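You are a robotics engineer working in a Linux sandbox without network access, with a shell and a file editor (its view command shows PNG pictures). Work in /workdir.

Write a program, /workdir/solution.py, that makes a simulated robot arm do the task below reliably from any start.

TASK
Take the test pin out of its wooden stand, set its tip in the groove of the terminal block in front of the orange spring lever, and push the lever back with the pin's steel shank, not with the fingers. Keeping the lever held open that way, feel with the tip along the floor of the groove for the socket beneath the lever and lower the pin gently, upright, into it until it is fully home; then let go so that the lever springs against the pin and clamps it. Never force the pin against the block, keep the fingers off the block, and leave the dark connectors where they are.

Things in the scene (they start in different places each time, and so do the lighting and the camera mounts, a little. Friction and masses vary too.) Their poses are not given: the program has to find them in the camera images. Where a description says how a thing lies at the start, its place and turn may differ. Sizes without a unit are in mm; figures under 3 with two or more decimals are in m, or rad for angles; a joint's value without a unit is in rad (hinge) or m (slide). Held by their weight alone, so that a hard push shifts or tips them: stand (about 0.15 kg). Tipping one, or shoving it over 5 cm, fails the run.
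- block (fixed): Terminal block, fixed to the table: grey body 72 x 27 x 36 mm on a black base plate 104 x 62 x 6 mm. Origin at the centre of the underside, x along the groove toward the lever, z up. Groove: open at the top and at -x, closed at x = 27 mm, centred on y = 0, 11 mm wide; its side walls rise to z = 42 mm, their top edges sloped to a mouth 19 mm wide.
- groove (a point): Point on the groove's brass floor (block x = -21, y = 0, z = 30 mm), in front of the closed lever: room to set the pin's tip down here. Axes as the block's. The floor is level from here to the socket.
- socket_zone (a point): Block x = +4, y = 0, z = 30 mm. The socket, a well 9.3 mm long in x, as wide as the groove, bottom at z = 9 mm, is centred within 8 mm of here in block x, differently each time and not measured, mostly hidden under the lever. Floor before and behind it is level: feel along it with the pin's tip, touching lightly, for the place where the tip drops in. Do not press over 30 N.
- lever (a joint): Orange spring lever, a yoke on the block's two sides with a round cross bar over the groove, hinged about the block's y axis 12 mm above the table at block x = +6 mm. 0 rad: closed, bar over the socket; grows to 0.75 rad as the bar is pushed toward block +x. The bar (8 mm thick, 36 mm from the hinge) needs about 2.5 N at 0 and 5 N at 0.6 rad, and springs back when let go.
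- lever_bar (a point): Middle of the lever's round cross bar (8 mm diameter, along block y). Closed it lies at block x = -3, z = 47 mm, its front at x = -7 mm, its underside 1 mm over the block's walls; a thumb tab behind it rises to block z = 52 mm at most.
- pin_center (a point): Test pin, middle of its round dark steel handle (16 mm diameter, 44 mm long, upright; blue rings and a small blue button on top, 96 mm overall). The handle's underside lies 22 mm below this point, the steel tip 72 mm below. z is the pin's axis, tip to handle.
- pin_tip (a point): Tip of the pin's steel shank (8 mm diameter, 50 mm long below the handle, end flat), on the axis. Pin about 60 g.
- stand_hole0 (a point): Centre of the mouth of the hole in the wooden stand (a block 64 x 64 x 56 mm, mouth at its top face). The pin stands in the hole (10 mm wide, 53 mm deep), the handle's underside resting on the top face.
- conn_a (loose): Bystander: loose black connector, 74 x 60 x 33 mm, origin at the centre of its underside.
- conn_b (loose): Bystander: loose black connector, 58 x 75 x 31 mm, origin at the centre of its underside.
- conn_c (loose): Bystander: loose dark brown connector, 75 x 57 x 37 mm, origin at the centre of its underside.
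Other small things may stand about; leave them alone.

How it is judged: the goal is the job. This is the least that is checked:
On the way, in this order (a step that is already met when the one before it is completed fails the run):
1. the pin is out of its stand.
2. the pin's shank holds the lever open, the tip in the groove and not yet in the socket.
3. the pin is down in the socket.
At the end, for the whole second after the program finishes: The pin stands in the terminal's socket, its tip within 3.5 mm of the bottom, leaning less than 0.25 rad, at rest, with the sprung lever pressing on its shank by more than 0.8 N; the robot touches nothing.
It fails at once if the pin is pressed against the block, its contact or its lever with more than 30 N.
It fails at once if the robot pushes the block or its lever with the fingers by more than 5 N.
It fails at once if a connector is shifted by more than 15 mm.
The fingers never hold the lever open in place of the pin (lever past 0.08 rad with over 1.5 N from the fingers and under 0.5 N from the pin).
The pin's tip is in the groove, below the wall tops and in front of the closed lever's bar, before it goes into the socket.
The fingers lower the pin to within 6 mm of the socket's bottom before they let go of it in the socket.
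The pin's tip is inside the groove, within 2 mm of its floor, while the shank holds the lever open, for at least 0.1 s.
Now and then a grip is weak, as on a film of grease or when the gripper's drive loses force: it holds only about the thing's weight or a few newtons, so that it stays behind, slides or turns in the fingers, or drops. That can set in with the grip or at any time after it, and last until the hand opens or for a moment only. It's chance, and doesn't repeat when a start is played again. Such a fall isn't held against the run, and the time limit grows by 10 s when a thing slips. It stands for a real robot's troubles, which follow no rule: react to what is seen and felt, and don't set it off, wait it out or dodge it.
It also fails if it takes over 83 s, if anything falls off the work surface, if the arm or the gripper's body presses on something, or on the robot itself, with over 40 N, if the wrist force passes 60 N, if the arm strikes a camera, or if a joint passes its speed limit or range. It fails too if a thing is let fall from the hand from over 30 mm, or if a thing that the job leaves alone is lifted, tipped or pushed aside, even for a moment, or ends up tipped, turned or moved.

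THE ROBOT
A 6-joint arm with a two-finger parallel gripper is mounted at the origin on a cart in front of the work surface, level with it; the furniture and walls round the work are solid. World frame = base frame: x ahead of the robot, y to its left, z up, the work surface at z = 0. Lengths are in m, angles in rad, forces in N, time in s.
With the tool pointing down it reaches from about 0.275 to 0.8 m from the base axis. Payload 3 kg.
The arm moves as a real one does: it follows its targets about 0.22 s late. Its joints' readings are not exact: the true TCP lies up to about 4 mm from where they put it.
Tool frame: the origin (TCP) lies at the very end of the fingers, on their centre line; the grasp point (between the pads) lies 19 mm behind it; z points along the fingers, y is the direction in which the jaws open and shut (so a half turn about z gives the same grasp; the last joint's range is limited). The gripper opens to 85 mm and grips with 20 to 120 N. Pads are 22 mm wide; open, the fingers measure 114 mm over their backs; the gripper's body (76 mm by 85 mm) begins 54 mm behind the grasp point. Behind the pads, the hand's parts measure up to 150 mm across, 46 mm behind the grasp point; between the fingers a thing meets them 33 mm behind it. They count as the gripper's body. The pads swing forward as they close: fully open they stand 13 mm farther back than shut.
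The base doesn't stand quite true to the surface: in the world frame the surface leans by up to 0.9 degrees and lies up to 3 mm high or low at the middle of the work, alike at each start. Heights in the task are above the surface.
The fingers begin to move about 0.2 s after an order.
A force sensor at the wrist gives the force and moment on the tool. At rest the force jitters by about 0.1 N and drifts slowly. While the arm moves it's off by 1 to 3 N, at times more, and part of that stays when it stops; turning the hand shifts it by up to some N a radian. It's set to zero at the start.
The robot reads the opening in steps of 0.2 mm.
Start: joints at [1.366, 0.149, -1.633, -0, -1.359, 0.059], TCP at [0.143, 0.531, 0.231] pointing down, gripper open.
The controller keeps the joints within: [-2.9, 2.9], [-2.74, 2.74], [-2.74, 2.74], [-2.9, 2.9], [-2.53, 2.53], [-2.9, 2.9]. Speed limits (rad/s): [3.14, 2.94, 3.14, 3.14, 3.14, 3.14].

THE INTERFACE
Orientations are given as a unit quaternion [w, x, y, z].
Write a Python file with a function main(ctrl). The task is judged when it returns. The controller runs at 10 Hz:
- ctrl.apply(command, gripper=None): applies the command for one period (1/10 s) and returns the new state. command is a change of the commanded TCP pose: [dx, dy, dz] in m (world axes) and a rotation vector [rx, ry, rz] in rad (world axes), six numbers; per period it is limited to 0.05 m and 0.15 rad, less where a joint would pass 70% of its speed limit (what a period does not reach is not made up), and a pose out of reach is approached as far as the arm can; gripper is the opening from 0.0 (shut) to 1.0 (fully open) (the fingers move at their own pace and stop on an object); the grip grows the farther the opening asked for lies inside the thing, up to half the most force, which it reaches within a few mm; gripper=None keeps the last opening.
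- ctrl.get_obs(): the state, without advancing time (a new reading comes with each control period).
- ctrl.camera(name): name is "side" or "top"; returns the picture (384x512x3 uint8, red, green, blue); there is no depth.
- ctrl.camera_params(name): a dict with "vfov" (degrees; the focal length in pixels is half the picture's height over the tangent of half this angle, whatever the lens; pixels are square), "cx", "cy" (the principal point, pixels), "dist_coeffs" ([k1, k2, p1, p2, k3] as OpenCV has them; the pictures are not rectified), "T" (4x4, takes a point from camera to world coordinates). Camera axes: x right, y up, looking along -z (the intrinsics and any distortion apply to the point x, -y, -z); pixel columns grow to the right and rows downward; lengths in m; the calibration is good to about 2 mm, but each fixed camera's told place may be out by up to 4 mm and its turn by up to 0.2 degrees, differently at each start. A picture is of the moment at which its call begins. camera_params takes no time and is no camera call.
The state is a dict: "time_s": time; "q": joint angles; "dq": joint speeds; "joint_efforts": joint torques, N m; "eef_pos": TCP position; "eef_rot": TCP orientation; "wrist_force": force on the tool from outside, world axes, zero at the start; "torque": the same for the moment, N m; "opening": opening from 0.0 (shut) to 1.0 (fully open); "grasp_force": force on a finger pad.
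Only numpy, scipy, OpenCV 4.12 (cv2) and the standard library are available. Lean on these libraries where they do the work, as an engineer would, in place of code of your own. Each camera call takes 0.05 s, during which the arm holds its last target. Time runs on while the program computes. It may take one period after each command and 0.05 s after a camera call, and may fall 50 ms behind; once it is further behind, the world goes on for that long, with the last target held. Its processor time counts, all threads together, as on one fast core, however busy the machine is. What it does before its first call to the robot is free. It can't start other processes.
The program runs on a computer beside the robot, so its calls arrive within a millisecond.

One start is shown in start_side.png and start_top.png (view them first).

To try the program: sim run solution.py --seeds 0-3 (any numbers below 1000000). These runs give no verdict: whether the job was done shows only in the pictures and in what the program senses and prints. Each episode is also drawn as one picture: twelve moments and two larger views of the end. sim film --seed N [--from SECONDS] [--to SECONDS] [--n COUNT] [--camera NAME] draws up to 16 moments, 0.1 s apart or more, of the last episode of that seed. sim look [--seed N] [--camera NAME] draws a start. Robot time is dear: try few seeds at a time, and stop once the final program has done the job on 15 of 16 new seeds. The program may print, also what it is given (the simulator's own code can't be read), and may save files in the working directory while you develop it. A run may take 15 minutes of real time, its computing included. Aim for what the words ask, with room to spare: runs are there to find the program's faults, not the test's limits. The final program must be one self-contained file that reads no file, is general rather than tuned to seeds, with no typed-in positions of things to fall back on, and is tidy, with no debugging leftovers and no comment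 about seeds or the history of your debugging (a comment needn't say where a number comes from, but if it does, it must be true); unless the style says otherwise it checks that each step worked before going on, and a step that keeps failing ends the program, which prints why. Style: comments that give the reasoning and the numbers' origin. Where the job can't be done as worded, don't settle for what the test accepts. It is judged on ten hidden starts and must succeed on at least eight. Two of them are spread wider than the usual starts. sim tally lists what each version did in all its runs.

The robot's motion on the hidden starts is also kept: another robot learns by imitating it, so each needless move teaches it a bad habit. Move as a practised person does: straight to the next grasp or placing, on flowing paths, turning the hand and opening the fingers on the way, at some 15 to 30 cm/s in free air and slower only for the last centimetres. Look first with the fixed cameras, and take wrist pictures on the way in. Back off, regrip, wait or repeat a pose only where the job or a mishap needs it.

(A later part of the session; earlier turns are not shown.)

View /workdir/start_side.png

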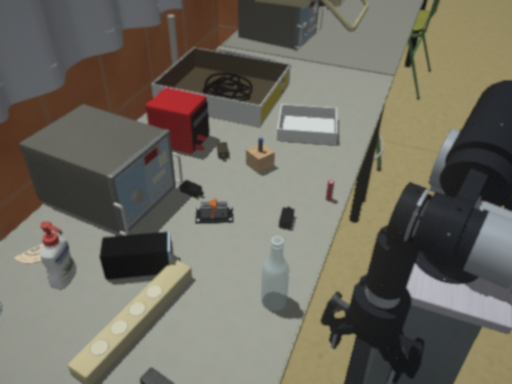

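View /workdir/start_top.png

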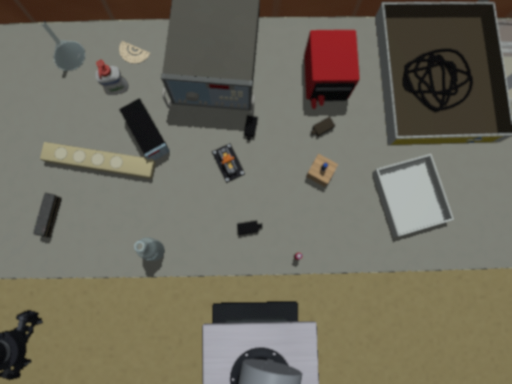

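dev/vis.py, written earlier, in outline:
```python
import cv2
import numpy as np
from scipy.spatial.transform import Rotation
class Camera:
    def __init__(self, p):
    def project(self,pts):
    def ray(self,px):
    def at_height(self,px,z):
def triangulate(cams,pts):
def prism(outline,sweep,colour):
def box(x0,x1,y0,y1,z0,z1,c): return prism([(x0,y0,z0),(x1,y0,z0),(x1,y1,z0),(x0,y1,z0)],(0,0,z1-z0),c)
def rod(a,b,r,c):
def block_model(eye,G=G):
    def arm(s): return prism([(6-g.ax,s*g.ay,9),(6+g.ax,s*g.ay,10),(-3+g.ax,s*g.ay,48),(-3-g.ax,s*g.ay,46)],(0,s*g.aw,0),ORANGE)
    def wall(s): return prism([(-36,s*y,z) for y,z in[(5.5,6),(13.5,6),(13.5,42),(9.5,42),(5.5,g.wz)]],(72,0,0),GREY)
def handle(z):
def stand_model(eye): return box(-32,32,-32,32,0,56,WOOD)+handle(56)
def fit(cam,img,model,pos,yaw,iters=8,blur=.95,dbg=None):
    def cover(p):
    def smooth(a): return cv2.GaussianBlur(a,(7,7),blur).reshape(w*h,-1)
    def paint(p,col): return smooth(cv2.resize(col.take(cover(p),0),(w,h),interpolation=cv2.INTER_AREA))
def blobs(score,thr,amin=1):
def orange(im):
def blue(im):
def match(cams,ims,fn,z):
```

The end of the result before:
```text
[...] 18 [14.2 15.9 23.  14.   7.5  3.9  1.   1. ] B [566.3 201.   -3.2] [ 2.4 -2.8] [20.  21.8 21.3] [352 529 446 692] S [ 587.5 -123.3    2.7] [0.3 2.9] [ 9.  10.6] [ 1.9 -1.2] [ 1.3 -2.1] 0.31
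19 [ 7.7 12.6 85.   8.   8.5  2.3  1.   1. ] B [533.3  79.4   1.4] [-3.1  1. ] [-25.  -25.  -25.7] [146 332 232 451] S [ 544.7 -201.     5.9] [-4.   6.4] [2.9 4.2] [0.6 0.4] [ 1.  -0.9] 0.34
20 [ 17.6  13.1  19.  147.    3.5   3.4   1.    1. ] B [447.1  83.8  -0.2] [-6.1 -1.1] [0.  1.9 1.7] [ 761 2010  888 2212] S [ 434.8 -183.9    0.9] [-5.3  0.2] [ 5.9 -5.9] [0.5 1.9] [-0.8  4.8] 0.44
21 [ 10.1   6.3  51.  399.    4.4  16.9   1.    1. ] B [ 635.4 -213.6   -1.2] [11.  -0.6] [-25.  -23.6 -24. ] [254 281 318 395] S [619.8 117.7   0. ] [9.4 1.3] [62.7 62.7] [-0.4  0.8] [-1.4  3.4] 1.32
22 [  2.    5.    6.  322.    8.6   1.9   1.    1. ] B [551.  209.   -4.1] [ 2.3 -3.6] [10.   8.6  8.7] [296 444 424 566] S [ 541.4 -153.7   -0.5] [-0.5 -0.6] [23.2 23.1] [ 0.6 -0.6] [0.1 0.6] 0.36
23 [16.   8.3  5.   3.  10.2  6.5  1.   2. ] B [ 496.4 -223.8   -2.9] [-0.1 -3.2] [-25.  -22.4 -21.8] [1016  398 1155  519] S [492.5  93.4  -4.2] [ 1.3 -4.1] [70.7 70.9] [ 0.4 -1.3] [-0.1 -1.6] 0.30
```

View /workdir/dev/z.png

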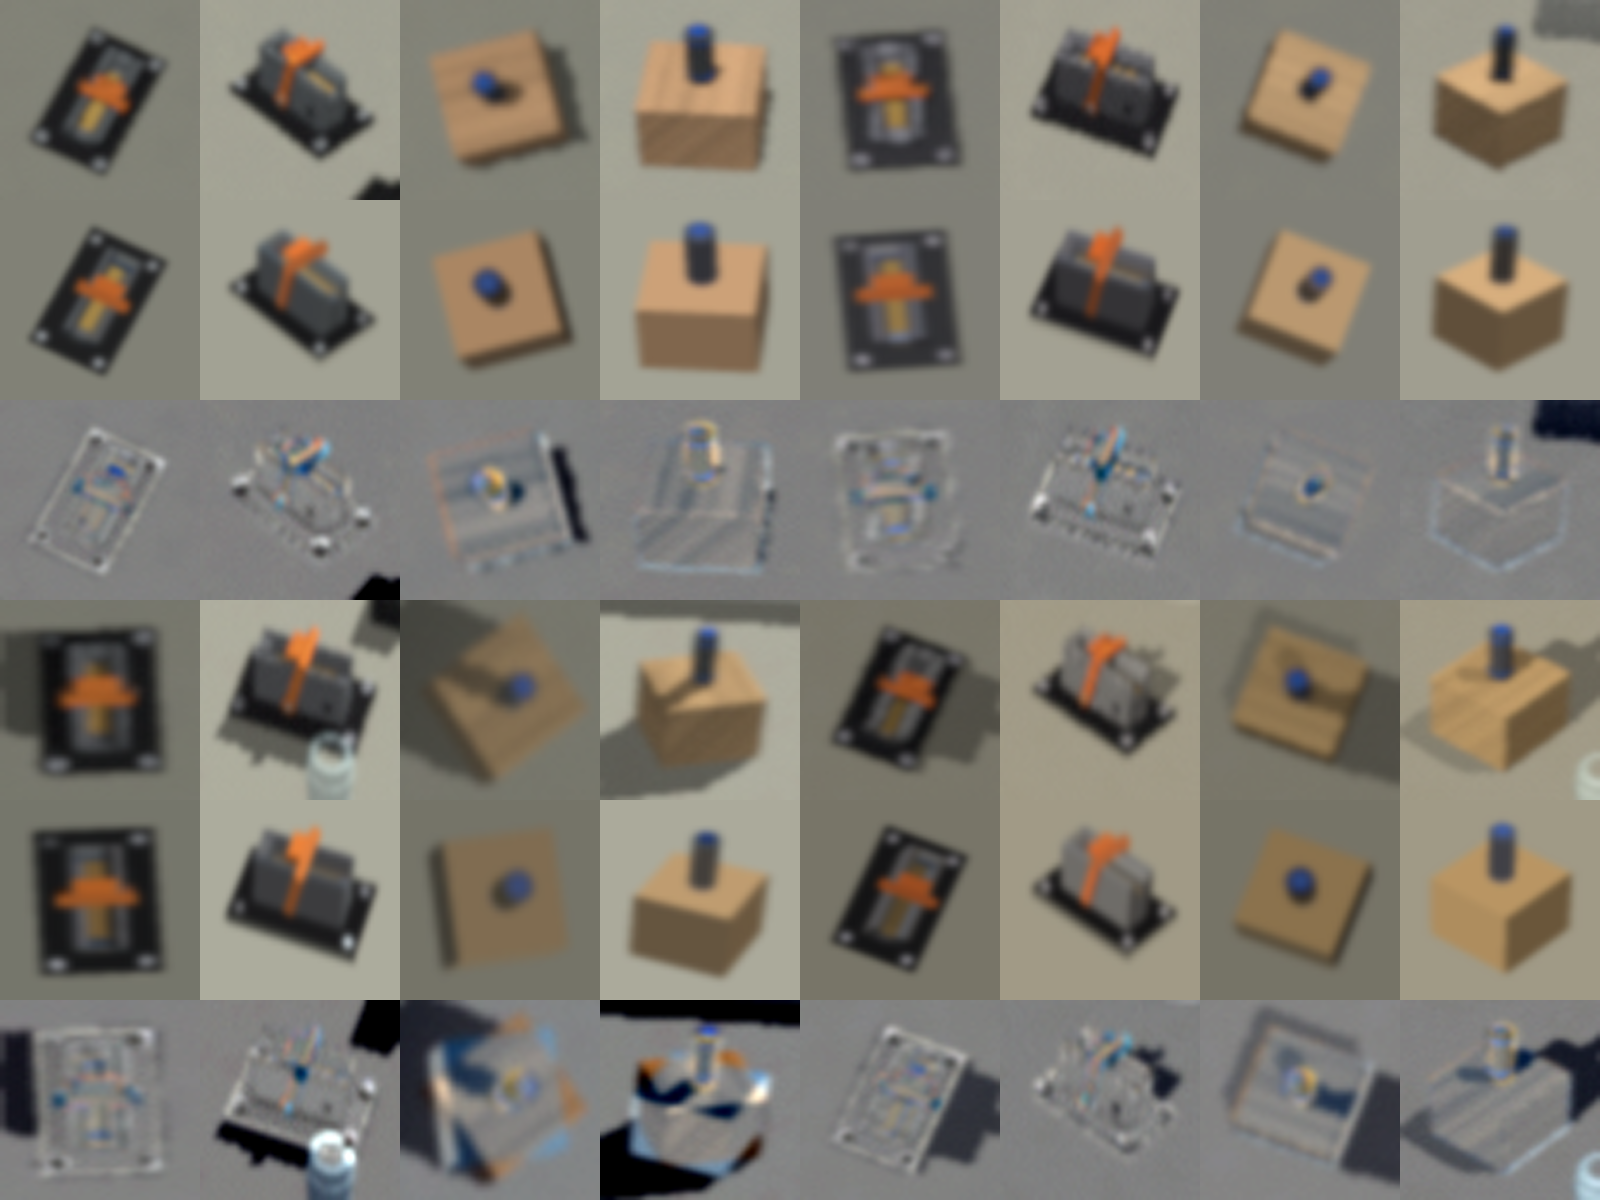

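```bash
cd /workdir/dev; python3 - <<'E'
from vis import *
import pickle
d=pickle.load(open('data/s003.pkl','rb'));c=[Camera(d['p'][n]) for n in('top','side')]
print('bottle',triangulate(c,[c[0].at_height((151,246),.2),c[1].at_height((280,235),.2)]))
E
cat > e1_body.py <<'E'
import pickle,time
def main(ctrl):
    np.set_printoptions(precision=2,suppress=True,linewidth=200)
    N=('top','side');P={n:ctrl.camera_params(n) for n in N}
    cams=[Camera(P[n]) for n in N];raw=[ctrl.camera(n) for n in N];ims=[r.astype('f4') for r in raw]
    o=match(cams,ims,orange,.047);b=match(cams,ims,blue,.1)
    y=plate_yaw(cams[0],ims[0],o[1][0]*[1,1,0])
    F=[fit(c,i,block_model,p*[1,1,0],y) for c,i,p in zip(cams,ims,o[1])]
    B=(F[0][0]+F[1][0])/2;yaw=(F[0][1]+F[1][1])/2;S=(b[1][0]+b[1][1])/2*[1,1,0]
    ob=ctrl.get_obs();st=dict(p=ob['eef_pos'].copy(),R=Rotation.from_quat(ob['eef_rot'],scalar_first=True),o=ob);L=[];snaps=[]
    Rb=Rotation.from_rotvec(yaw*UP);Rt=Rb*Rotation.from_rotvec([np.pi,0,0])
    def step(p,R=None,g=None,tag=''):
        R=st['R'] if R is None else R
        st['o']=ctrl.apply(np.r_[p-st['p'],(R*st['R'].inv()).as_rotvec()],g);st['p']=p.copy();st['R']=R
        L.append((tag,p.copy(),st['o']));return st['o']
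    def move(p,n,g=None,tag=''):
        p0,R0=st['p'],st['R'];rv=(Rt*R0.inv()).as_rotvec()
        for i in range(1,n+1):
            s=i/n;s=s*s*(3-2*s);step(p0+s*(p-p0),Rotation.from_rotvec(s*rv)*R0,g,tag)
    def snap(t): move(st['p'],5,tag='w');snaps.append((t,ctrl.get_obs(),[ctrl.camera(n) for n in N]))
    move(S+[0,0,.3]-(S-st['p'])*[.8,.8,0],10,.55,'a');move(S+[0,0,.28],25,tag='a');move(S+[0,0,.125],12,tag='a');snap('hover')
    move(S+[0,0,.068],8,tag='down');snap('down')
    for i in range(14):step(st['p'],g=max(.55-.05*i,0),tag='close')
    snap('closed');move(S+[0,0,.145],12,tag='lift');snap('lift')
    Gp=B+Rb.apply([-.021,0,0]);move(Gp+[0,0,.145],18,tag='carry');move(Gp+[0,0,.114],6,tag='carry');snap('over')
    f0=st['o']['wrist_force']
    for i in range(70):
        f=Rb.inv().apply(st['o']['wrist_force']-f0)
        if f[2]>6 and abs(f[1])<2:break
        step(st['p']+Rb.apply([0,np.clip(f[1]*.0001,-.0004,.0004)*(abs(f[1])>1),-.0005*(f[2]<3 or abs(f[1])<2)]),tag='probe')
    snap('floor')
    for i in range(110):
        f=Rb.inv().apply(st['o']['wrist_force']-f0)
        if f[0]<-11:break
        step(st['p']+Rb.apply([.0004,np.clip(f[1]*.00002,-.0002,.0002),np.clip((f[2]-3)*.00002,-.0003,.0003)]),tag='slide')
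    snap('end')
    pickle.dump(dict(P=P,raw=raw,L=L,snaps=snaps,B=B,S=S,yaw=yaw),open('/workdir/dev/data/e1_%d.pkl'%(B[0]*1000),'wb'));print(B,S,yaw)
E
cat vis.py e1_body.py > e1.py; cd ..; time sim run dev/e1.py --seeds 0-1 --film
cat > dev/pl.py <<'E'
import pickle,sys,numpy as np
from scipy.spatial.transform import Rotation as R
np.set_printoptions(precision=2,suppress=True,linewidth=200,floatmode='fixed')
d=pickle.load(open(sys.argv[1],'rb'));Ri=R.from_rotvec([0,0,-d['yaw']])
for i,(t,p,o) in enumerate(d['L']):
    if t in('a','carry') and i%3: continue
    print('%.2f'%o['time_s'],t,Ri.apply(p-d['B'])*1e3,Ri.apply(o['eef_pos']-d['B'])*1e3,Ri.apply(o['wrist_force']),Ri.apply(o['torque'])[:2],'%.1f %.1f'%(o['opening']*85,o['grasp_force']))
E
ls dev/data/e1*; python3 dev/pl.py $(ls dev/data/e1*|head -1)
```

```text
bottle [0.36009927 0.28761029 0.19253087]
seed 0: ran (32.24 s, 1.24 s of it while the program computed)
  peaks (forces smoothed over 0.04 s; joint_speed as a share of its limit): {'wrist_N': 33.53, 'joint_speed': 0.4}
  printed:
    [ 0.47 -0.11  0.  ] [0.48 0.24 0.  ] -0.485664825106215
seed 1: ran (33.0 s)
  peaks (forces smoothed over 0.04 s; joint_speed as a share of its limit): {'wrist_N': 28.54, 'joint_speed': 0.26}
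  printed:
    [0.63 0.15 0.  ] [ 0.65 -0.11  0.  ] 0.4513030095175715
seed 0 drawn, picture: /workdir/pics/film_31_0.png
seed 1 drawn, picture: /workdir/pics/film_31_1.png
2 run
dev/data/e1_465.pkl
dev/data/e1_631.pkl
1.44 a [-581.31  415.28  232.68] [-583.75  415.84  230.76] [ 0.08 -0.19 -0.06] [-0.01 -0.01] 85.0 0.0
1.74 a [-553.09  408.94  255.12] [-576.19  414.14  236.73] [-0.19  0.64 -0.20] [0.02 0.01] 58.9 0.0
2.04 a [-515.46  400.49  285.04] [-544.13  406.55  261.35] [ 1.25  0.92 -0.53] [ 0.00 -0.00] 46.6 0.0
2.34 a [-496.64  396.27  300.00] [-511.58  399.77  287.75] [0.84 0.85 0.09] [-0.02 -0.05] 46.6 0.0
2.64 a [-482.79  393.16  299.21] [-497.29  396.89  297.11] [ 0.52 -0.23 -0.41] [-0.02 -0.00] 46.6 0.0
2.94 a [-446.06  384.91  297.10] [-472.69  392.62  300.86] [ 0.84  0.73 -0.15] [-0.01 -0.01] 46.6 0.0
3.24 a [-393.68  373.14  294.09] [-429.96  380.57  297.05] [ 1.18 -0.41  0.34] [ 0.00 -0.01] 46.6 0.0
3.54 a [-332.87  359.49  290.60] [-375.14  368.17  294.07] [ 1.29 -0.26 -1.72] [-0.01 -0.02] 46.6 0.0
3.84 a [-270.85  345.56  287.04] [-314.26  353.98  292.41] [1.25 0.53 0.41] [-0.00 -0.02] 46.6 0.0
4.14 a [-214.86  332.98  283.83] [-255.31  337.44  287.23] [ 1.53 -1.65 -0.65] [ 0.01 -0.02] 46.6 0.0
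4.44 a [-172.11  323.38  281.37] [-203.46  325.75  284.50] [ 0.85 -0.66 -0.14] [-0.02 -0.04] 46.6 0.0
4.74 a [-149.83  318.38  280.09] [-165.16  320.97  281.62] [ 1.35 -0.76  0.19] [-0.03 -0.03] 46.6 0.0
5.04 a [-148.20  318.01  268.52] [-150.07  318.68  279.43] [ 0.74 -0.78 -0.27] [-0.02 -0.02] 46.6 0.0
5.34 a [-148.20  318.01  221.70] [-147.68  320.10  256.65] [ 0.71 -0.29  0.54] [-0.02  0.00] 46.6 0.0
5.64 a [-148.20  318.01  165.19] [-147.98  319.34  204.48] [-0.15 -0.86  0.12] [-0.02 -0.03] 46.6 0.0
5.94 a [-148.20  318.01  128.05] [-148.15  319.01  152.99] [1.55 0.27 0.35] [-0.01 -0.02] 46.6 0.0
6.14 w [-148.20  318.01  125.00] [-148.06  318.25  132.40] [ 0.26 -0.35 -0.16] [-0.01 -0.02] 46.6 0.0
6.24 w [-148.20  318.01  125.00] [-148.04  318.23  128.45] [ 0.46 -0.56 -0.19] [-0.01 -0.03] 46.6 0.0
6.34 w [-148.20  318.01  125.00] [-147.93  318.37  127.05] [ 0.65 -0.26  0.02] [-0.00 -0.02] 46.6 0.0
6.44 w [-148.20  318.01  125.00] [-147.91  318.41  126.49] [ 0.60 -0.19 -0.07] [-0.02 -0.00] 46.6 0.0
6.54 w [-148.20  318.01  125.00] [-147.96  318.37  126.14] [ 0.64 -0.38  0.11] [-0.00 -0.02] 46.6 0.0
6.74 down [-148.20  318.01  122.55] [-148.01  318.26  125.72] [ 0.61 -0.15  0.20] [-0.01 -0.03] 46.6 0.0
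6.84 down [-148.20  318.01  116.09] [-147.98  318.31  124.74] [ 0.82 -0.27  0.41] [-0.01 -0.02] 46.6 0.0
6.94 down [-148.20  318.01  106.96] [-147.89  318.43  121.52] [ 0.61 -0.15  0.70] [-0.01 -0.02] 46.6 0.0
7.04 down [-148.20  318.01   96.50] [-147.91  318.41  115.30] [ 0.89 -0.63  0.67] [-0.02 -0.02] 46.6 0.0
7.14 down [-148.20  318.01   86.04] [-147.99  318.31  106.72] [0.30 0.05 1.32] [-0.01 -0.01] 46.6 0.0
7.24 down [-148.20  318.01   76.91] [-148.07  318.22   96.97] [ 0.72  0.25 -0.68] [-0.01 -0.03] 46.6 0.0
7.34 down [-148.20  318.01   70.45] [-148.11  318.09   87.27] [ 1.80 -0.18  0.11] [-0.00 -0.02] 46.6 0.0
7.44 down [-148.20  318.01   68.00] [-148.18  318.02   78.95] [-0.02  0.24 -0.55] [-0.02 -0.03] 46.6 0.0
7.54 w [-148.20  318.01   68.00] [-148.23  317.94   73.19] [ 0.67  0.33 -0.41] [-0.02 -0.02] 46.6 0.0
7.64 w [-148.20  318.01   68.00] [-148.21  318.01   70.39] [ 0.70 -0.24 -0.29] [ 0.01 -0.03] 46.6 0.0
7.74 w [-148.20  318.01   68.00] [-148.08  318.18   69.45] [ 0.62 -0.01 -0.08] [-0.02 -0.01] 46.6 0.0
7.84 w [-148.20  318.01   68.00] [-148.01  318.30   69.14] [ 0.84 -0.01  0.05] [-0.01 -0.02] 46.6 0.0
7.94 w [-148.20  318.01   68.00] [-147.99  318.30   68.96] [0.73 0.01 0.07] [-0.00 -0.03] 46.6 0.0
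8.14 close [-148.20  318.01   68.00] [-148.06  318.22   68.70] [ 0.77 -0.11  0.15] [-0.00 -0.04] 46.6 0.0
8.24 close [-148.20  318.01   68.00] [-148.08  318.22   68.64] [ 0.76 -0.09  0.16] [-0.01 -0.03] 46.6 0.0
8.34 close [-148.20  318.01   68.00] [-148.07  318.22   68.64] [ 0.70 -0.12  0.24] [-0.00 -0.03] 46.6 0.0
8.44 close [-148.20  318.01   68.00] [-148.08  318.21   68.60] [ 0.64 -0.14  0.09] [-0.01 -0.03] 42.5 0.0
8.54 close [-148.20  318.01   68.00] [-148.08  318.19   68.60] [ 0.83 -0.09  0.15] [ 0.00 -0.03] 38.3 0.0
8.64 close [-148.20  318.01   68.00] [-148.08  318.18   68.60] [ 0.74 -0.25  0.08] [-0.00 -0.03] 33.9 0.0
8.74 close [-148.20  318.01   68.00] [-148.07  318.19   68.60] [ 0.79 -0.25  0.13] [-0.01 -0.03] 29.8 0.0
8.84 close [-148.20  318.01   68.00] [-148.07  318.19   68.60] [ 0.80 -0.15  0.13] [-0.01 -0.02] 25.4 0.0
8.94 close [-148.20  318.01   68.00] [-148.06  318.18   68.61] [ 0.88 -0.16  0.06] [-0.00 -0.03] 21.2 0.0
9.04 close [-148.20  318.01   68.00] [-148.05  318.18   68.62] [ 1.17 -0.92  0.75] [-0.13 -0.11] 17.1 0.4
9.14 close [-148.20  318.01   68.00] [-148.03  318.23   68.69] [-0.02 -1.04  9.11] [-0.18  0.16] 14.3 58.4
9.24 close [-148.20  318.01   68.00] [-148.04  318.23   68.69] [ 0.01 -1.23  9.03] [-0.18  0.14] 14.3 58.4
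9.34 close [-148.20  318.01   68.00] [-148.02  318.23   68.71] [ 0.08 -1.16  9.00] [-0.19  0.13] 14.3 58.4
9.44 close [-148.20  318.01   68.00] [-148.03  318.26   68.72] [-0.01 -1.22  9.21] [-0.19  0.14] 14.3 58.4
9.54 w [-148.20  318.01   68.00] [-148.03  318.24   68.70] [ 0.06 -1.18  8.97] [-0.20  0.13] 14.3 58.4
9.64 w [-148.20  318.01   68.00] [-148.04  318.25   68.71] [ 0.17 -1.21  9.01] [-0.18  0.12] 14.3 58.4
9.74 w [-148.20  318.01   68.00] [-148.05  318.23   68.67] [-0.14 -1.28  9.05] [-0.20  0.12] 14.3 58.4
9.84 w [-148.20  318.01   68.00] [-148.05  318.26   68.71] [ 0.13 -1.29  9.09] [-0.20  0.13] 14.3 58.4
9.94 w [-148.20  318.01   68.00] [-148.02  318.25   68.71] [ 0.10 -1.16  8.99] [-0.19  0.12] 14.3 58.4
10.14 lift [-148.20  318.01   69.52] [-148.04  318.25   68.71] [-0.05 -1.24  9.07] [-0.21  0.13] 14.3 58.4
10.24 lift [-148.20  318.01   73.70] [-148.03  318.25   68.71] [ 0.11 -1.25  9.14] [-0.19  0.13] 14.3 58.4
10.34 lift [-148.20  318.01   80.03] [-148.05  318.24   68.69] [ 0.09 -1.23  9.02] [-0.19  0.13] 14.3 58.4
10.44 lift [-148.20  318.01   87.96] [-148.74  317.11   69.04] [ 0.92  0.91 -1.54] [ 0.07 -0.16] 14.3 58.4
10.54 lift [-148.20  318.01   96.96] [-150.53  314.27   73.16] [ 1.54 -0.42 -1.37] [ 0.03 -0.05] 14.3 58.4
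10.64 lift [-148.20  318.01  106.50] [-150.09  314.95   83.03] [ 1.94 -1.51 -1.03] [-0.01 -0.03] 14.3 58.4
10.74 lift [-148.20  318.01  116.04] [-148.93  316.83   94.79] [ 1.38 -1.04 -0.45] [-0.07  0.03] 14.3 58.4
10.84 lift [-148.20  318.01  125.04] [-148.73  317.87  105.46] [ 0.65 -1.29 -1.76] [-0.10  0.00] 14.3 58.4
10.94 lift [-148.20  318.01  132.97] [-148.56  318.17  115.25] [ 1.19 -0.96 -1.36] [-0.11  0.00] 14.3 58.4
11.04 lift [-148.20  318.01  139.30] [-148.38  318.44  124.27] [ 1.35 -0.47 -0.42] [-0.02 -0.03] 14.3 58.4
11.14 lift [-148.20  318.01  143.48] [-148.31  318.56  132.11] [-0.02 -0.67 -0.48] [-0.01 -0.02] 14.3 58.4
11.24 lift [-148.20  318.01  145.00] [-148.33  318.53  138.18] [ 0.43 -0.05 -0.77] [-0.01 -0.03] 14.3 58.4
11.34 w [-148.20  318.01  145.00] [-148.33  318.52  142.19] [ 0.45 -0.27 -0.96] [-0.00 -0.03] 14.3 58.4
11.44 w [-148.20  318.01  145.00] [-148.37  318.46  144.13] [ 0.86 -0.50 -1.34] [-0.01 -0.03] 14.3 58.4
11.54 w [-148.20  318.01  145.00] [-148.45  318.32  144.78] [ 0.78 -0.33 -1.16] [-0.01 -0.02] 14.3 58.4
11.64 w [-148.20  318.01  145.00] [-148.49  318.27  145.05] [ 0.65 -0.37 -0.68] [ 0.00 -0.03] 14.3 58.4
11.74 w [-148.20  318.01  145.00] [-148.48  318.28  145.24] [ 0.89 -0.32 -0.95] [-0.01 -0.01] 14.3 58.4
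12.04 carry [-143.84  307.11  145.00] [-147.54  317.93  146.29] [ 0.48 -0.31 -1.48] [-0.01 -0.01] 14.3 58.4
12.34 carry [-124.21  258.03  145.00] [-138.01  292.74  146.86] [ 0.22  0.91 -0.63] [ 0.02 -0.01] 14.3 58.4
12.64 carry [-95.16 185.40 145.00] [-115.02  235.46  146.35] [-0.46  0.25 -0.37] [ 0.03 -0.02] 14.3 58.4
12.94 carry [-63.75 106.88 145.00] [-84.92 161.11 146.56] [ 0.95 -0.54 -0.87] [ 0.00 -0.03] 14.3 58.4
13.24 carry [-37.05  40.13 145.00] [-54.93  86.04 146.70] [ 0.47 -0.06 -1.59] [-0.04 -0.02] 14.3 58.4
13.54 carry [-22.13   2.84 145.00] [-32.39  27.38 146.73] [ 0.17  0.33 -1.24] [-0.05 -0.04] 14.3 58.4
13.84 carry [-21.00   0.00 136.96] [-23.20   2.45 146.21] [ 0.46 -0.89 -0.25] [-0.03 -0.01] 14.3 58.4
14.14 carry [-21.00   0.00 116.30] [-19.09   1.39 132.19] [ 0.56  0.35 -0.91] [ 0.01 -0.02] 14.3 58.4
14.34 w [-21.00   0.00 114.00] [-20.89   0.54 119.00] [ 0.69 -0.29 -0.91] [-0.03 -0.03] 14.3 58.4
14.44 w [-21.00   0.00 114.00] [-21.01   0.41 116.35] [ 0.74 -0.18 -1.31] [-0.01 -0.02] 14.3 58.4
14.54 w [-21.00   0.00 114.00] [-20.95   0.39 115.42] [ 0.79 -0.42 -0.74] [-0.01 -0.02] 14.3 58.4
14.64 w [-21.00   0.00 114.00] [-20.88   0.39 115.10] [ 0.79 -0.50 -0.89] [-0.01 -0.02] 14.3 58.4
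14.74 w [-21.00   0.00 114.00] [-20.92   0.36 114.89] [ 0.72 -0.38 -0.90] [-0.01 -0.04] 14.3 58.4
14.94 probe [-21.00   0.00 113.50] [-20.99   0.33 114.67] [ 0.76 -0.50 -0.80] [-0.01 -0.03] 14.3 58.4
15.04 probe [-21.00   0.00 113.00] [-21.01   0.32 114.43] [ 0.59 -0.42 -0.82] [-0.01 -0.02] 14.3 58.4
15.14 probe [-21.00   0.00 112.50] [-21.04   0.31 114.03] [ 0.36 -0.38 -0.75] [-0.00 -0.03] 14.3 58.4
15.24 probe [-21.00   0.00 112.00] [-21.05   0.30 113.56] [ 0.80 -0.13 -0.74] [-0.01 -0.03] 14.3 58.4
15.34 probe [-21.00   0.00 111.50] [-21.09   0.30 113.05] [ 0.61 -0.48 -0.84] [-0.01 -0.01] 14.3 58.4
15.44 probe [-21.00   0.00 111.00] [-21.08   0.29 112.56] [ 0.76 -0.41 -0.67] [-0.02 -0.00] 14.3 58.4
15.54 probe [-21.00   0.00 110.50] [-21.09   0.28 112.06] [ 0.68 -0.57 -0.77] [-0.02 -0.02] 14.3 58.4
15.64 probe [-21.00   0.00 110.00] [-21.08   0.30 111.57] [ 1.13 -0.34 -0.79] [-0.02 -0.04] 14.3 58.4
15.74 probe [-21.00   0.00 109.50] [-21.08   0.29 111.06] [ 1.14 -0.02 -0.61] [-0.01 -0.02] 14.3 58.4
15.84 probe [-21.00   0.00 109.00] [-21.07   0.30 110.57] [ 0.72 -0.05 -0.88] [-0.01 -0.02] 14.3 58.4
15.94 probe [-21.00   0.00 108.50] [-21.06   0.29 110.08] [ 0.59  0.02 -0.84] [-0.01 -0.04] 14.3 58.4
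16.04 probe [-21.00   0.00 108.00] [-21.06   0.30 109.59] [ 0.89 -0.27 -0.66] [-0.01 -0.01] 14.3 58.4
16.14 probe [-21.00   0.00 107.50] [-21.06   0.28 109.09] [ 0.73 -0.05 -0.76] [-0.02 -0.03] 14.3 58.4
16.24 probe [-21.00   0.00 107.00] [-21.06   0.30 108.59] [ 0.77 -0.28 -0.67] [-0.01 -0.02] 14.3 58.4
16.34 probe [-21.00   0.00 106.50] [-21.07   0.29 108.07] [ 0.77 -0.36 -0.65] [-0.01 -0.02] 14.3 58.4
16.44 probe [-21.00   0.00 106.00] [-21.06   0.30 107.58] [ 0.48 -0.60 -0.74] [-0.02 -0.02] 14.3 58.4
16.54 probe [-21.00   0.00 105.50] [-21.07   0.29 107.08] [ 0.62 -0.23 -0.78] [ 0.00 -0.04] 14.3 58.4
16.64 probe [-21.00   0.00 105.00] [-21.06   0.30 106.58] [ 0.58 -0.07 -0.65] [-0.01 -0.01] 14.3 58.4
16.74 probe [-21.00   0.00 104.50] [-21.07   0.30 106.08] [ 0.60 -0.13 -0.76] [-0.00 -0.02] 14.3 58.4
16.84 probe [-21.00   0.00 104.00] [-21.08   0.29 105.57] [ 0.88 -0.04 -0.86] [-0.01 -0.02] 14.3 58.4
16.94 probe [-21.00   0.00 103.50] [-21.07   0.30 105.07] [ 0.82 -0.43 -0.87] [-0.03 -0.03] 14.3 58.4
17.04 probe [-21.00   0.00 103.00] [-21.06   0.29 104.58] [ 0.80 -0.54 -0.39] [-0.02 -0.02] 14.3 58.4
17.14 probe [-21.00   0.00 102.50] [-21.08   0.28 104.07] [ 0.73  0.01 -0.46] [ 0.01 -0.02] 14.3 58.4
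17.24 probe [-21.00   0.00 102.00] [-21.08   0.28 103.57] [ 0.81 -0.34 -0.64] [-0.00 -0.02] 14.3 58.4
17.34 probe [-21.00   0.00 101.50] [-21.08   0.30 103.07] [ 0.84 -0.38 -0.86] [-0.02 -0.03] 14.3 58.4
17.44 probe [-21.00   0.00 101.00] [-21.06   0.29 102.60] [ 0.81 -0.58 -1.00] [-0.02 -0.03] 14.3 58.4
17.54 probe [-21.00   0.00 100.50] [-21.05   0.31 102.11] [ 0.76 -0.57 -0.72] [-0.05 -0.02] 14.3 58.4
17.64 probe [-21.00   0.00 100.00] [-21.05   0.30 101.64] [ 0.75 -0.91  0.37] [-0.17 -0.01] 14.3 58.4
17.74 probe [-21.00   0.00  99.50] [-20.97   0.31 101.28] [ 0.26 -1.66  2.00] [-0.27  0.03] 14.3 58.6
17.84 probe [-21.00  -0.13  99.00] [-20.98   0.27 100.70] [ 0.87 -2.21 -0.06] [-0.55 -0.09] 14.3 58.6
17.94 probe [-21.00  -0.31  98.50] [-21.27   0.19  99.95] [ 0.69 -2.32  0.10] [-0.57 -0.05] 14.3 58.7
18.04 probe [-21.00  -0.50  98.00] [-21.31   0.16  99.44] [ 0.78 -2.59  0.20] [-0.61 -0.03] 14.3 58.7
18.14 probe [-21.00  -0.72  97.50] [-21.22   0.04  99.02] [ 0.33 -1.92 -0.15] [-0.38  0.03] 14.3 58.6
18.24 probe [-21.00  -0.88  97.00] [-20.99  -0.28  98.54] [ 0.58 -0.97 -0.90] [-0.08 -0.00] 14.3 58.5
18.34 probe [-21.00  -0.88  96.50] [-20.93  -0.43  98.07] [ 0.86 -0.47 -0.68] [-0.02 -0.03] 14.3 58.5
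18.44 probe [-21.00  -0.88  96.00] [-20.98  -0.55  97.58] [ 0.63 -0.33 -0.64] [-0.00 -0.02] 14.3 58.5
18.54 probe [-21.00  -0.88  95.50] [-21.01  -0.58  97.08] [ 0.68 -0.36 -0.37] [-0.00 -0.03] 14.3 58.5
18.64 probe [-21.00  -0.88  95.00] [-21.04  -0.58  96.56] [ 0.50 -0.26 -0.62] [-0.01 -0.03] 14.3 58.5
18.74 probe [-21.00  -0.88  94.50] [-21.04  -0.60  96.10] [ 0.64 -0.40 -0.53] [-0.01 -0.01] 14.3 58.5
18.84 probe [-21.00  -0.88  94.00] [-21.05  -0.59  95.58] [ 0.41 -0.16 -0.92] [-0.01 -0.02] 14.3 58.5
18.94 probe [-21.00  -0.88  93.50] [-21.06  -0.59  95.09] [ 0.98 -0.24 -0.67] [-0.01 -0.04] 14.3 58.5
19.04 probe [-21.00  -0.88  93.00] [-21.00  -0.58  94.67] [ 0.45 -0.41  4.18] [-0.01  0.07] 14.3 59.1
19.14 probe [-21.00  -0.88  92.50] [-20.86  -0.53  94.58] [-0.28 -0.46  9.29] [-0.01  0.26] 14.3 59.6
19.24 w [-21.00  -0.88  92.50] [-20.71  -0.48  94.50] [-1.22 -0.27 14.36] [-0.03  0.45] 14.3 60.1
19.34 w [-21.00  -0.88  92.50] [-20.58  -0.45  94.50] [-1.48 -0.31 16.57] [-0.05  0.57] 14.3 60.4
19.44 w [-21.00  -0.88  92.50] [-20.58  -0.43  94.46] [-1.70 -0.29 17.54] [-0.06  0.59] 14.3 60.5
19.54 w [-21.00  -0.88  92.50] [-20.56  -0.42  94.44] [-1.68 -0.43 18.00] [-0.05  0.62] 14.3 60.5
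19.64 w [-21.00  -0.88  92.50] [-20.55  -0.41  94.45] [-1.84 -0.21 18.18] [-0.07  0.63] 14.3 60.6
19.84 slide [-20.60  -0.87  92.80] [-20.54  -0.43  94.44] [-1.75 -0.22 18.39] [-0.06  0.65] 14.3 60.6
19.94 slide [-20.20  -0.87  93.10] [-20.56  -0.42  94.40] [-1.81 -0.26 20.56] [-0.04  0.65] 14.3 60.8
20.04 slide [-19.80  -0.87  93.40] [-20.56  -0.42  94.35] [-1.85 -0.23 23.93] [-0.04  0.66] 14.3 61.2
20.14 slide [-19.40  -0.87  93.70] [-20.55  -0.43  94.31] [-1.79 -0.28 27.50] [-0.02  0.66] 14.3 61.5
20.24 slide [-19.00  -0.86  94.00] [-20.56  -0.44  94.25] [-1.87 -0.10 31.28] [-0.02  0.67] 14.3 61.9
20.34 slide [-18.60  -0.86  94.30] [-20.55  -0.46  94.18] [-1.97 -0.25 33.69] [-0.01  0.72] 14.3 62.3
20.44 slide [-18.20  -0.86  94.60] [-20.25  -0.32  94.25] [-2.94 -0.13 30.62] [-0.05  0.97] 14.3 61.9
20.54 slide [-17.80  -0.85  94.90] [-19.85  -0.55  94.29] [-4.70  1.49 29.87] [0.43 1.45] 14.3 61.8
20.64 slide [-17.40  -0.81  95.20] [-19.58  -0.59  94.28] [-5.79  1.98 28.78] [0.57 1.78] 14.3 61.7
20.74 slide [-17.00  -0.77  95.50] [-19.30  -0.56  94.29] [-7.29  2.20 27.72] [0.59 2.05] 14.3 61.6
20.84 slide [-16.60  -0.71  95.80] [-18.87  -0.60  94.36] [-4.93 -0.09 24.62] [0.01 1.49] 14.3 61.2
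20.94 slide [-16.20  -0.71  96.10] [-18.65  -0.69  94.38] [-5.88  0.85 23.12] [0.33 1.68] 14.3 61.0
21.04 slide [-15.80  -0.68  96.40] [-18.62  -0.74  94.41] [-6.02  1.45 21.07] [0.43 1.71] 14.3 60.8
21.14 slide [-15.40  -0.65  96.70] [-18.19  -0.79  94.47] [-5.32  0.97 18.68] [0.25 1.50] 14.3 60.5
21.24 slide [-15.00  -0.62  97.00] [-17.79  -0.87  94.50] [-3.03 -0.50 15.91] [-0.11  1.04] 14.3 60.2
21.34 slide [-14.60  -0.62  97.28] [-17.60  -0.92  94.53] [-3.70  0.34 13.80] [0.11 1.09] 14.3 60.1
21.44 slide [-14.20  -0.61  97.51] [-17.39  -0.99  94.59] [-2.53 -0.22 10.91] [-0.05  0.77] 14.3 59.7
21.54 slide [-13.80  -0.60  97.69] [-16.98  -1.01  94.62] [-2.67 -0.10  9.01] [-0.01  0.77] 14.3 59.5
21.64 slide [-13.40  -0.60  97.82] [-16.59  -1.02  94.64] [-1.78  0.00  6.86] [-0.03  0.58] 14.3 59.3
21.74 slide [-13.00  -0.59  97.92] [-16.16  -1.01  94.68] [-1.11 -0.18  5.31] [-0.03  0.41] 14.3 59.1
21.84 slide [-12.60  -0.59  97.98] [-15.75  -1.03  94.72] [-0.41  0.15  4.16] [-0.02  0.31] 14.3 59.0
21.94 slide [-12.20  -0.58  98.02] [-15.43  -1.07  95.20] [ 0.52  0.19 -0.54] [-0.01 -0.01] 14.3 58.5
22.04 slide [-11.80  -0.56  97.97] [-14.11  -0.77  96.44] [ 0.50 -0.21 -0.51] [-0.01 -0.02] 14.3 58.5
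22.14 slide [-11.40  -0.56  97.92] [-12.92  -0.52  97.41] [ 0.84  0.01 -0.87] [-0.01 -0.02] 14.3 58.5
22.24 slide [-11.00  -0.55  97.86] [-12.21  -0.39  97.87] [ 0.42 -0.31 -0.79] [-0.01 -0.01] 14.3 58.5
22.34 slide [-10.60  -0.55  97.80] [-11.70  -0.35  98.08] [ 0.60 -0.15 -0.97] [-0.06 -0.02] 14.3 58.5
22.44 slide [-10.20  -0.55  97.74] [-11.22  -0.32  98.16] [ 0.43 -0.23 -0.92] [-0.06  0.01] 14.3 58.5
22.54 slide [-9.80 -0.54 97.68] [-10.77  -0.31  98.21] [ 0.55 -0.43 -0.91] [-0.08 -0.00] 14.3 58.5
22.64 slide [-9.40 -0.54 97.62] [-10.34  -0.29  98.19] [ 0.38 -0.74 -0.81] [-0.09 -0.00] 14.3 58.5
22.74 slide [-9.00 -0.55 97.56] [-9.94 -0.29 98.15] [ 0.55 -0.64 -0.70] [-0.08 -0.01] 14.3 58.5
22.84 slide [-8.60 -0.56 97.51] [-9.52 -0.28 98.15] [ 0.66 -0.27 -0.92] [-0.09  0.01] 14.3 58.5
22.94 slide [-8.20 -0.55 97.45] [-9.13 -0.28 98.12] [ 0.32 -0.33 -0.70] [-0.09  0.02] 14.3 58.5
23.04 slide [-7.80 -0.55 97.39] [-8.74 -0.28 98.05] [ 0.57 -0.64 -0.66] [-0.10 -0.01] 14.3 58.5
23.14 slide [-7.40 -0.56 97.33] [-8.34 -0.28 98.00] [ 0.33 -0.44 -0.72] [-0.07  0.04] 14.3 58.5
23.24 slide [-7.00 -0.56 97.28] [-8.05 -0.28 97.90] [-0.91 -0.27 -0.25] [0.01 0.32] 14.3 58.5
23.34 slide [-6.60 -0.56 97.23] [-7.82 -0.29 97.74] [-1.75  0.09 -0.16] [0.04 0.56] 14.3 58.5
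23.44 slide [-6.20 -0.55 97.19] [-7.49 -0.31 97.66] [-2.75  0.05  0.27] [0.03 0.73] 14.3 58.6
23.54 slide [-5.80 -0.54 97.15] [-7.04 -0.31 97.64] [-2.54  0.04  0.35] [-0.01  0.73] 14.3 58.6
23.64 slide [-5.40 -0.53 97.11] [-6.57 -0.31 97.66] [-2.61 -0.36  0.13] [-0.00  0.73] 14.3 58.6
23.74 slide [-5.00 -0.53 97.07] [-6.15 -0.32 97.65] [-2.54 -0.32  0.23] [0.01 0.73] 14.3 58.6
23.84 slide [-4.60 -0.53 97.04] [-5.73 -0.32 97.63] [-2.36 -0.24  0.31] [-0.01  0.72] 14.3 58.6
23.94 slide [-4.20 -0.53 97.00] [-5.31 -0.31 97.61] [-2.18 -0.09  0.18] [-0.01  0.73] 14.3 58.6
24.04 slide [-3.80 -0.52 96.96] [-4.92 -0.31 97.58] [-2.82 -0.19  0.04] [-0.01  0.75] 14.3 58.6
24.14 slide [-3.40 -0.52 96.92] [-4.52 -0.30 97.54] [-2.60 -0.20  0.29] [-0.01  0.77] 14.3 58.6
24.24 slide [-3.00 -0.51 96.89] [-4.11 -0.28 97.52] [-2.17 -0.15  0.19] [-0.02  0.75] 14.3 58.6
24.34 slide [-2.60 -0.51 96.85] [-3.72 -0.28 97.49] [-2.46 -0.51  0.62] [-0.02  0.76] 14.3 58.6
24.44 slide [-2.20 -0.51 96.82] [-3.34 -0.28 97.42] [-2.67 -0.56  0.39] [-0.01  0.78] 14.3 58.6
24.54 slide [-1.80 -0.51 96.78] [-2.91 -0.27 97.41] [-2.78 -0.31  0.57] [-0.01  0.79] 14.3 58.6
24.64 slide [-1.40 -0.51 96.75] [-2.52 -0.28 97.36] [-2.84 -0.04  0.22] [0.00 0.79] 14.3 58.6
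24.74 slide [-1.00 -0.51 96.72] [-2.10 -0.27 97.35] [-3.10 -0.54  0.32] [-0.01  0.82] 14.3 58.6
24.84 slide [-0.60 -0.51 96.68] [-1.75 -0.28 97.29] [-2.73  0.02  0.24] [-0.00  0.81] 14.3 58.6
24.94 slide [-0.20 -0.50 96.64] [-1.34 -0.28 97.24] [-3.01 -0.08  0.10] [-0.00  0.80] 14.3 58.6
25.04 slide [ 0.20 -0.49 96.60] [-0.94 -0.27 97.22] [-2.80 -0.40  0.04] [-0.01  0.82] 14.3 58.6
25.14 slide [ 0.60 -0.49 96.56] [-0.54 -0.30 97.18] [-2.86 -0.44  0.20] [-0.01  0.81] 14.3 58.6
25.24 slide [ 1.00 -0.50 96.52] [-0.14 -0.29 97.13] [-2.73 -0.49  0.23] [-0.01  0.82] 14.3 58.6
25.34 slide [ 1.40 -0.50 96.49] [ 0.25 -0.27 97.10] [-3.21 -0.33  0.14] [-0.00  0.84] 14.3 58.6
25.44 slide [ 1.80 -0.50 96.45] [ 0.66 -0.28 97.07] [-3.04 -0.15  0.35] [-0.00  0.85] 14.3 58.6
25.54 slide [ 2.20 -0.49 96.41] [ 1.07 -0.28 97.04] [-2.89 -0.26  0.30] [-0.01  0.85] 14.3 58.6
25.64 slide [ 2.60 -0.49 96.38] [ 1.46 -0.28 97.00] [-3.20 -0.18  0.57] [0.00 0.86] 14.3 58.6
25.74 slide [ 3.00 -0.49 96.35] [ 1.87 -0.28 96.97] [-3.14 -0.14  0.59] [0.00 0.85] 14.3 58.6
25.84 slide [ 3.40 -0.48 96.32] [ 2.24 -0.25 96.91] [-3.13 -0.31  0.71] [-0.01  0.87] 14.3 58.6
25.94 slide [ 3.80 -0.48 96.29] [ 2.67 -0.26 96.90] [-3.05 -0.28  0.67] [-0.01  0.88] 14.3 58.6
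26.04 slide [ 4.20 -0.48 96.26] [ 3.07 -0.26 96.87] [-3.14 -0.46  0.94] [-0.01  0.89] 14.3 58.6
26.14 slide [ 4.60 -0.48 96.24] [ 3.48 -0.26 96.84] [-2.94 -0.25  0.51] [-0.01  0.88] 14.3 58.6
26.24 slide [ 5.00 -0.48 96.20] [ 3.88 -0.25 96.82] [-3.37 -0.46  0.72] [-0.01  0.89] 14.3 58.6
26.34 slide [ 5.40 -0.48 96.18] [ 4.31 -0.25 96.80] [-3.15 -0.49  0.30] [-0.01  0.89] 14.3 58.6
26.44 slide [ 5.80 -0.48 96.14] [ 4.71 -0.22 96.77] [-3.19 -0.54  0.68] [-0.02  0.90] 14.3 58.6
26.54 slide [ 6.20 -0.48 96.11] [ 5.09 -0.25 96.72] [-3.34 -0.17  0.62] [-0.01  0.91] 14.3 58.6
26.64 slide [ 6.60 -0.48 96.08] [ 5.49 -0.24 96.67] [-3.45 -0.31  0.16] [-0.01  0.93] 14.3 58.6
26.74 slide [ 7.00 -0.48 96.04] [ 5.91 -0.22 96.66] [-3.49 -0.50  0.49] [-0.01  0.94] 14.3 58.6
26.84 slide [ 7.40 -0.48 96.01] [ 6.34 -0.21 96.65] [-3.68 -0.63  0.28] [-0.01  0.93] 14.3 58.6
26.94 slide [ 7.80 -0.48 95.97] [ 6.74 -0.21 96.60] [-3.58 -0.24  0.57] [-0.00  0.94] 14.3 58.6
27.04 slide [ 8.20 -0.48 95.94] [ 7.13 -0.23 96.55] [-3.47 -0.38  0.85] [-0.00  0.95] 14.3 58.6
27.14 slide [ 8.60 -0.48 95.92] [ 7.54 -0.23 96.52] [-3.29 -0.29  0.52] [-0.00  0.96] 14.3 58.6
27.24 slide [ 9.00 -0.48 95.89] [ 8.05 -0.19 96.47] [-3.65 -0.26  0.30] [-0.05  0.99] 14.3 58.6
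27.34 slide [ 9.40 -0.48 95.85] [ 8.62 -0.18 96.40] [-3.51 -0.27  0.35] [-0.08  0.98] 14.3 58.6
27.44 slide [ 9.80 -0.47 95.82] [ 9.03 -0.18 96.37] [-3.61 -0.50  0.39] [-0.10  1.01] 14.3 58.6
27.54 slide [10.20 -0.48 95.78] [ 9.46 -0.16 96.37] [-3.51 -0.43  0.28] [-0.10  1.02] 14.3 58.6
27.64 slide [10.60 -0.48 95.75] [ 9.85 -0.16 96.30] [-3.95 -0.57  0.22] [-0.09  1.02] 14.3 58.6
27.74 slide [11.00 -0.48 95.71] [10.24 -0.13 96.27] [-3.89 -0.69 -0.04] [-0.10  1.04] 14.3 58.6
27.84 slide [11.40 -0.49 95.67] [10.64 -0.14 96.23] [-4.11 -0.69 -0.15] [-0.09  1.07] 14.3 58.5
27.94 slide [11.80 -0.49 95.62] [11.05 -0.13 96.19] [-4.10 -0.82 -0.34] [-0.07  1.08] 14.3 58.5
28.04 slide [12.20 -0.50 95.57] [11.43 -0.14 96.13] [-4.14 -0.30 -0.35] [-0.02  1.13] 14.3 58.5
28.14 slide [12.60 -0.50 95.52] [11.88 -0.28 96.09] [-4.25  0.73 -1.20] [0.17 1.14] 14.3 58.4
28.24 slide [13.00 -0.48 95.46] [12.29 -0.27 96.05] [-4.52  0.38 -1.58] [0.17 1.18] 14.3 58.4
28.34 slide [13.40 -0.46 95.38] [12.67 -0.28 95.99] [-4.62  0.77 -1.39] [0.20 1.20] 14.3 58.4
28.44 slide [13.80 -0.44 95.31] [13.07 -0.30 95.92] [-4.59  0.46 -1.44] [0.20 1.21] 14.3 58.4
28.54 slide [14.20 -0.42 95.24] [13.43 -0.27 95.83] [-4.36  0.53 -1.58] [0.20 1.22] 14.3 58.4
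28.64 slide [14.60 -0.40 95.17] [13.80 -0.27 95.75] [-4.57  0.64 -1.52] [0.20 1.23] 14.3 58.4
28.74 slide [15.00 -0.38 95.10] [14.18 -0.25 95.67] [-4.85  0.67 -1.47] [0.20 1.25] 14.3 58.4
28.84 slide [15.40 -0.36 95.03] [14.55 -0.26 95.58] [-4.85  0.67 -1.65] [0.19 1.28] 14.3 58.4
28.94 slide [15.80 -0.34 94.95] [14.91 -0.24 95.49] [-4.82  0.83 -1.33] [0.19 1.28] 14.3 58.4
29.04 slide [16.20 -0.32 94.88] [15.27 -0.22 95.39] [-4.94  0.64 -1.55] [0.19 1.32] 14.3 58.4
29.14 slide [16.60 -0.30 94.81] [15.63 -0.21 95.31] [-4.72  0.46 -1.59] [0.17 1.33] 14.3 58.4
29.24 slide [17.00 -0.28 94.74] [15.99 -0.19 95.21] [-5.05  0.25 -1.82] [0.18 1.36] 14.3 58.4
29.34 slide [17.40 -0.27 94.66] [16.37 -0.19 95.10] [-5.27  0.64 -1.63] [0.16 1.38] 14.3 58.4
29.44 slide [17.80 -0.25 94.58] [16.72 -0.18 95.02] [-5.34  0.51 -1.94] [0.17 1.41] 14.3 58.4
29.54 slide [18.20 -0.23 94.50] [17.09 -0.18 94.94] [-6.15  0.74 -1.10] [0.18 1.56] 14.3 58.5
29.64 slide [18.60 -0.21 94.44] [17.51 -0.13 94.91] [-6.40  0.19 -0.25] [0.07 1.66] 14.3 58.6
29.74 slide [19.00 -0.20 94.39] [17.92 -0.13 94.90] [-6.63  0.31  0.93] [0.04 1.78] 14.3 58.7
29.84 slide [19.40 -0.18 94.37] [18.35 -0.14 94.88] [-7.08 -0.06  1.67] [0.03 1.84] 14.3 58.8
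29.94 slide [19.80 -0.18 94.36] [18.77 -0.10 94.88] [-7.47 -0.01  2.05] [-0.01  1.93] 14.3 58.8
30.04 slide [20.20 -0.17 94.36] [19.20 -0.09 94.87] [-7.59 -0.42  2.49] [-0.04  2.00] 14.3 58.9
30.14 slide [20.60 -0.17 94.37] [19.61 -0.06 94.85] [-7.94 -0.34  2.89] [-0.02  2.06] 14.3 58.9
30.24 slide [21.00 -0.17 94.38] [20.05 -0.03 94.88] [-9.07 -0.06  3.64] [0.03 2.39] 14.3 59.0
30.34 slide [21.40 -0.16 94.41] [20.36  0.02 94.85] [-10.74   0.19   5.35] [0.07 2.78] 14.3 59.2
30.44 w [21.40 -0.16 94.41] [20.69  0.06 94.84] [-12.07   0.19   6.73] [0.09 3.16] 14.3 59.4
30.54 w [21.40 -0.16 94.41] [20.92  0.12 94.84] [-13.13   0.27   7.72] [0.10 3.38] 14.3 59.5
30.64 w [21.40 -0.16 94.41] [20.97  0.09 94.80] [-13.67   0.19   7.87] [0.09 3.48] 14.3 59.5
30.74 w [21.40 -0.16 94.41] [21.02  0.13 94.81] [-13.91   0.29   8.14] [0.10 3.52] 14.3 59.5
30.84 w [21.40 -0.16 94.41] [21.02  0.14 94.80] [-13.81   0.32   8.17] [0.10 3.54] 14.3 59.5

real	1m10.073s
user	0m0.052s
sys	0m0.008s
```

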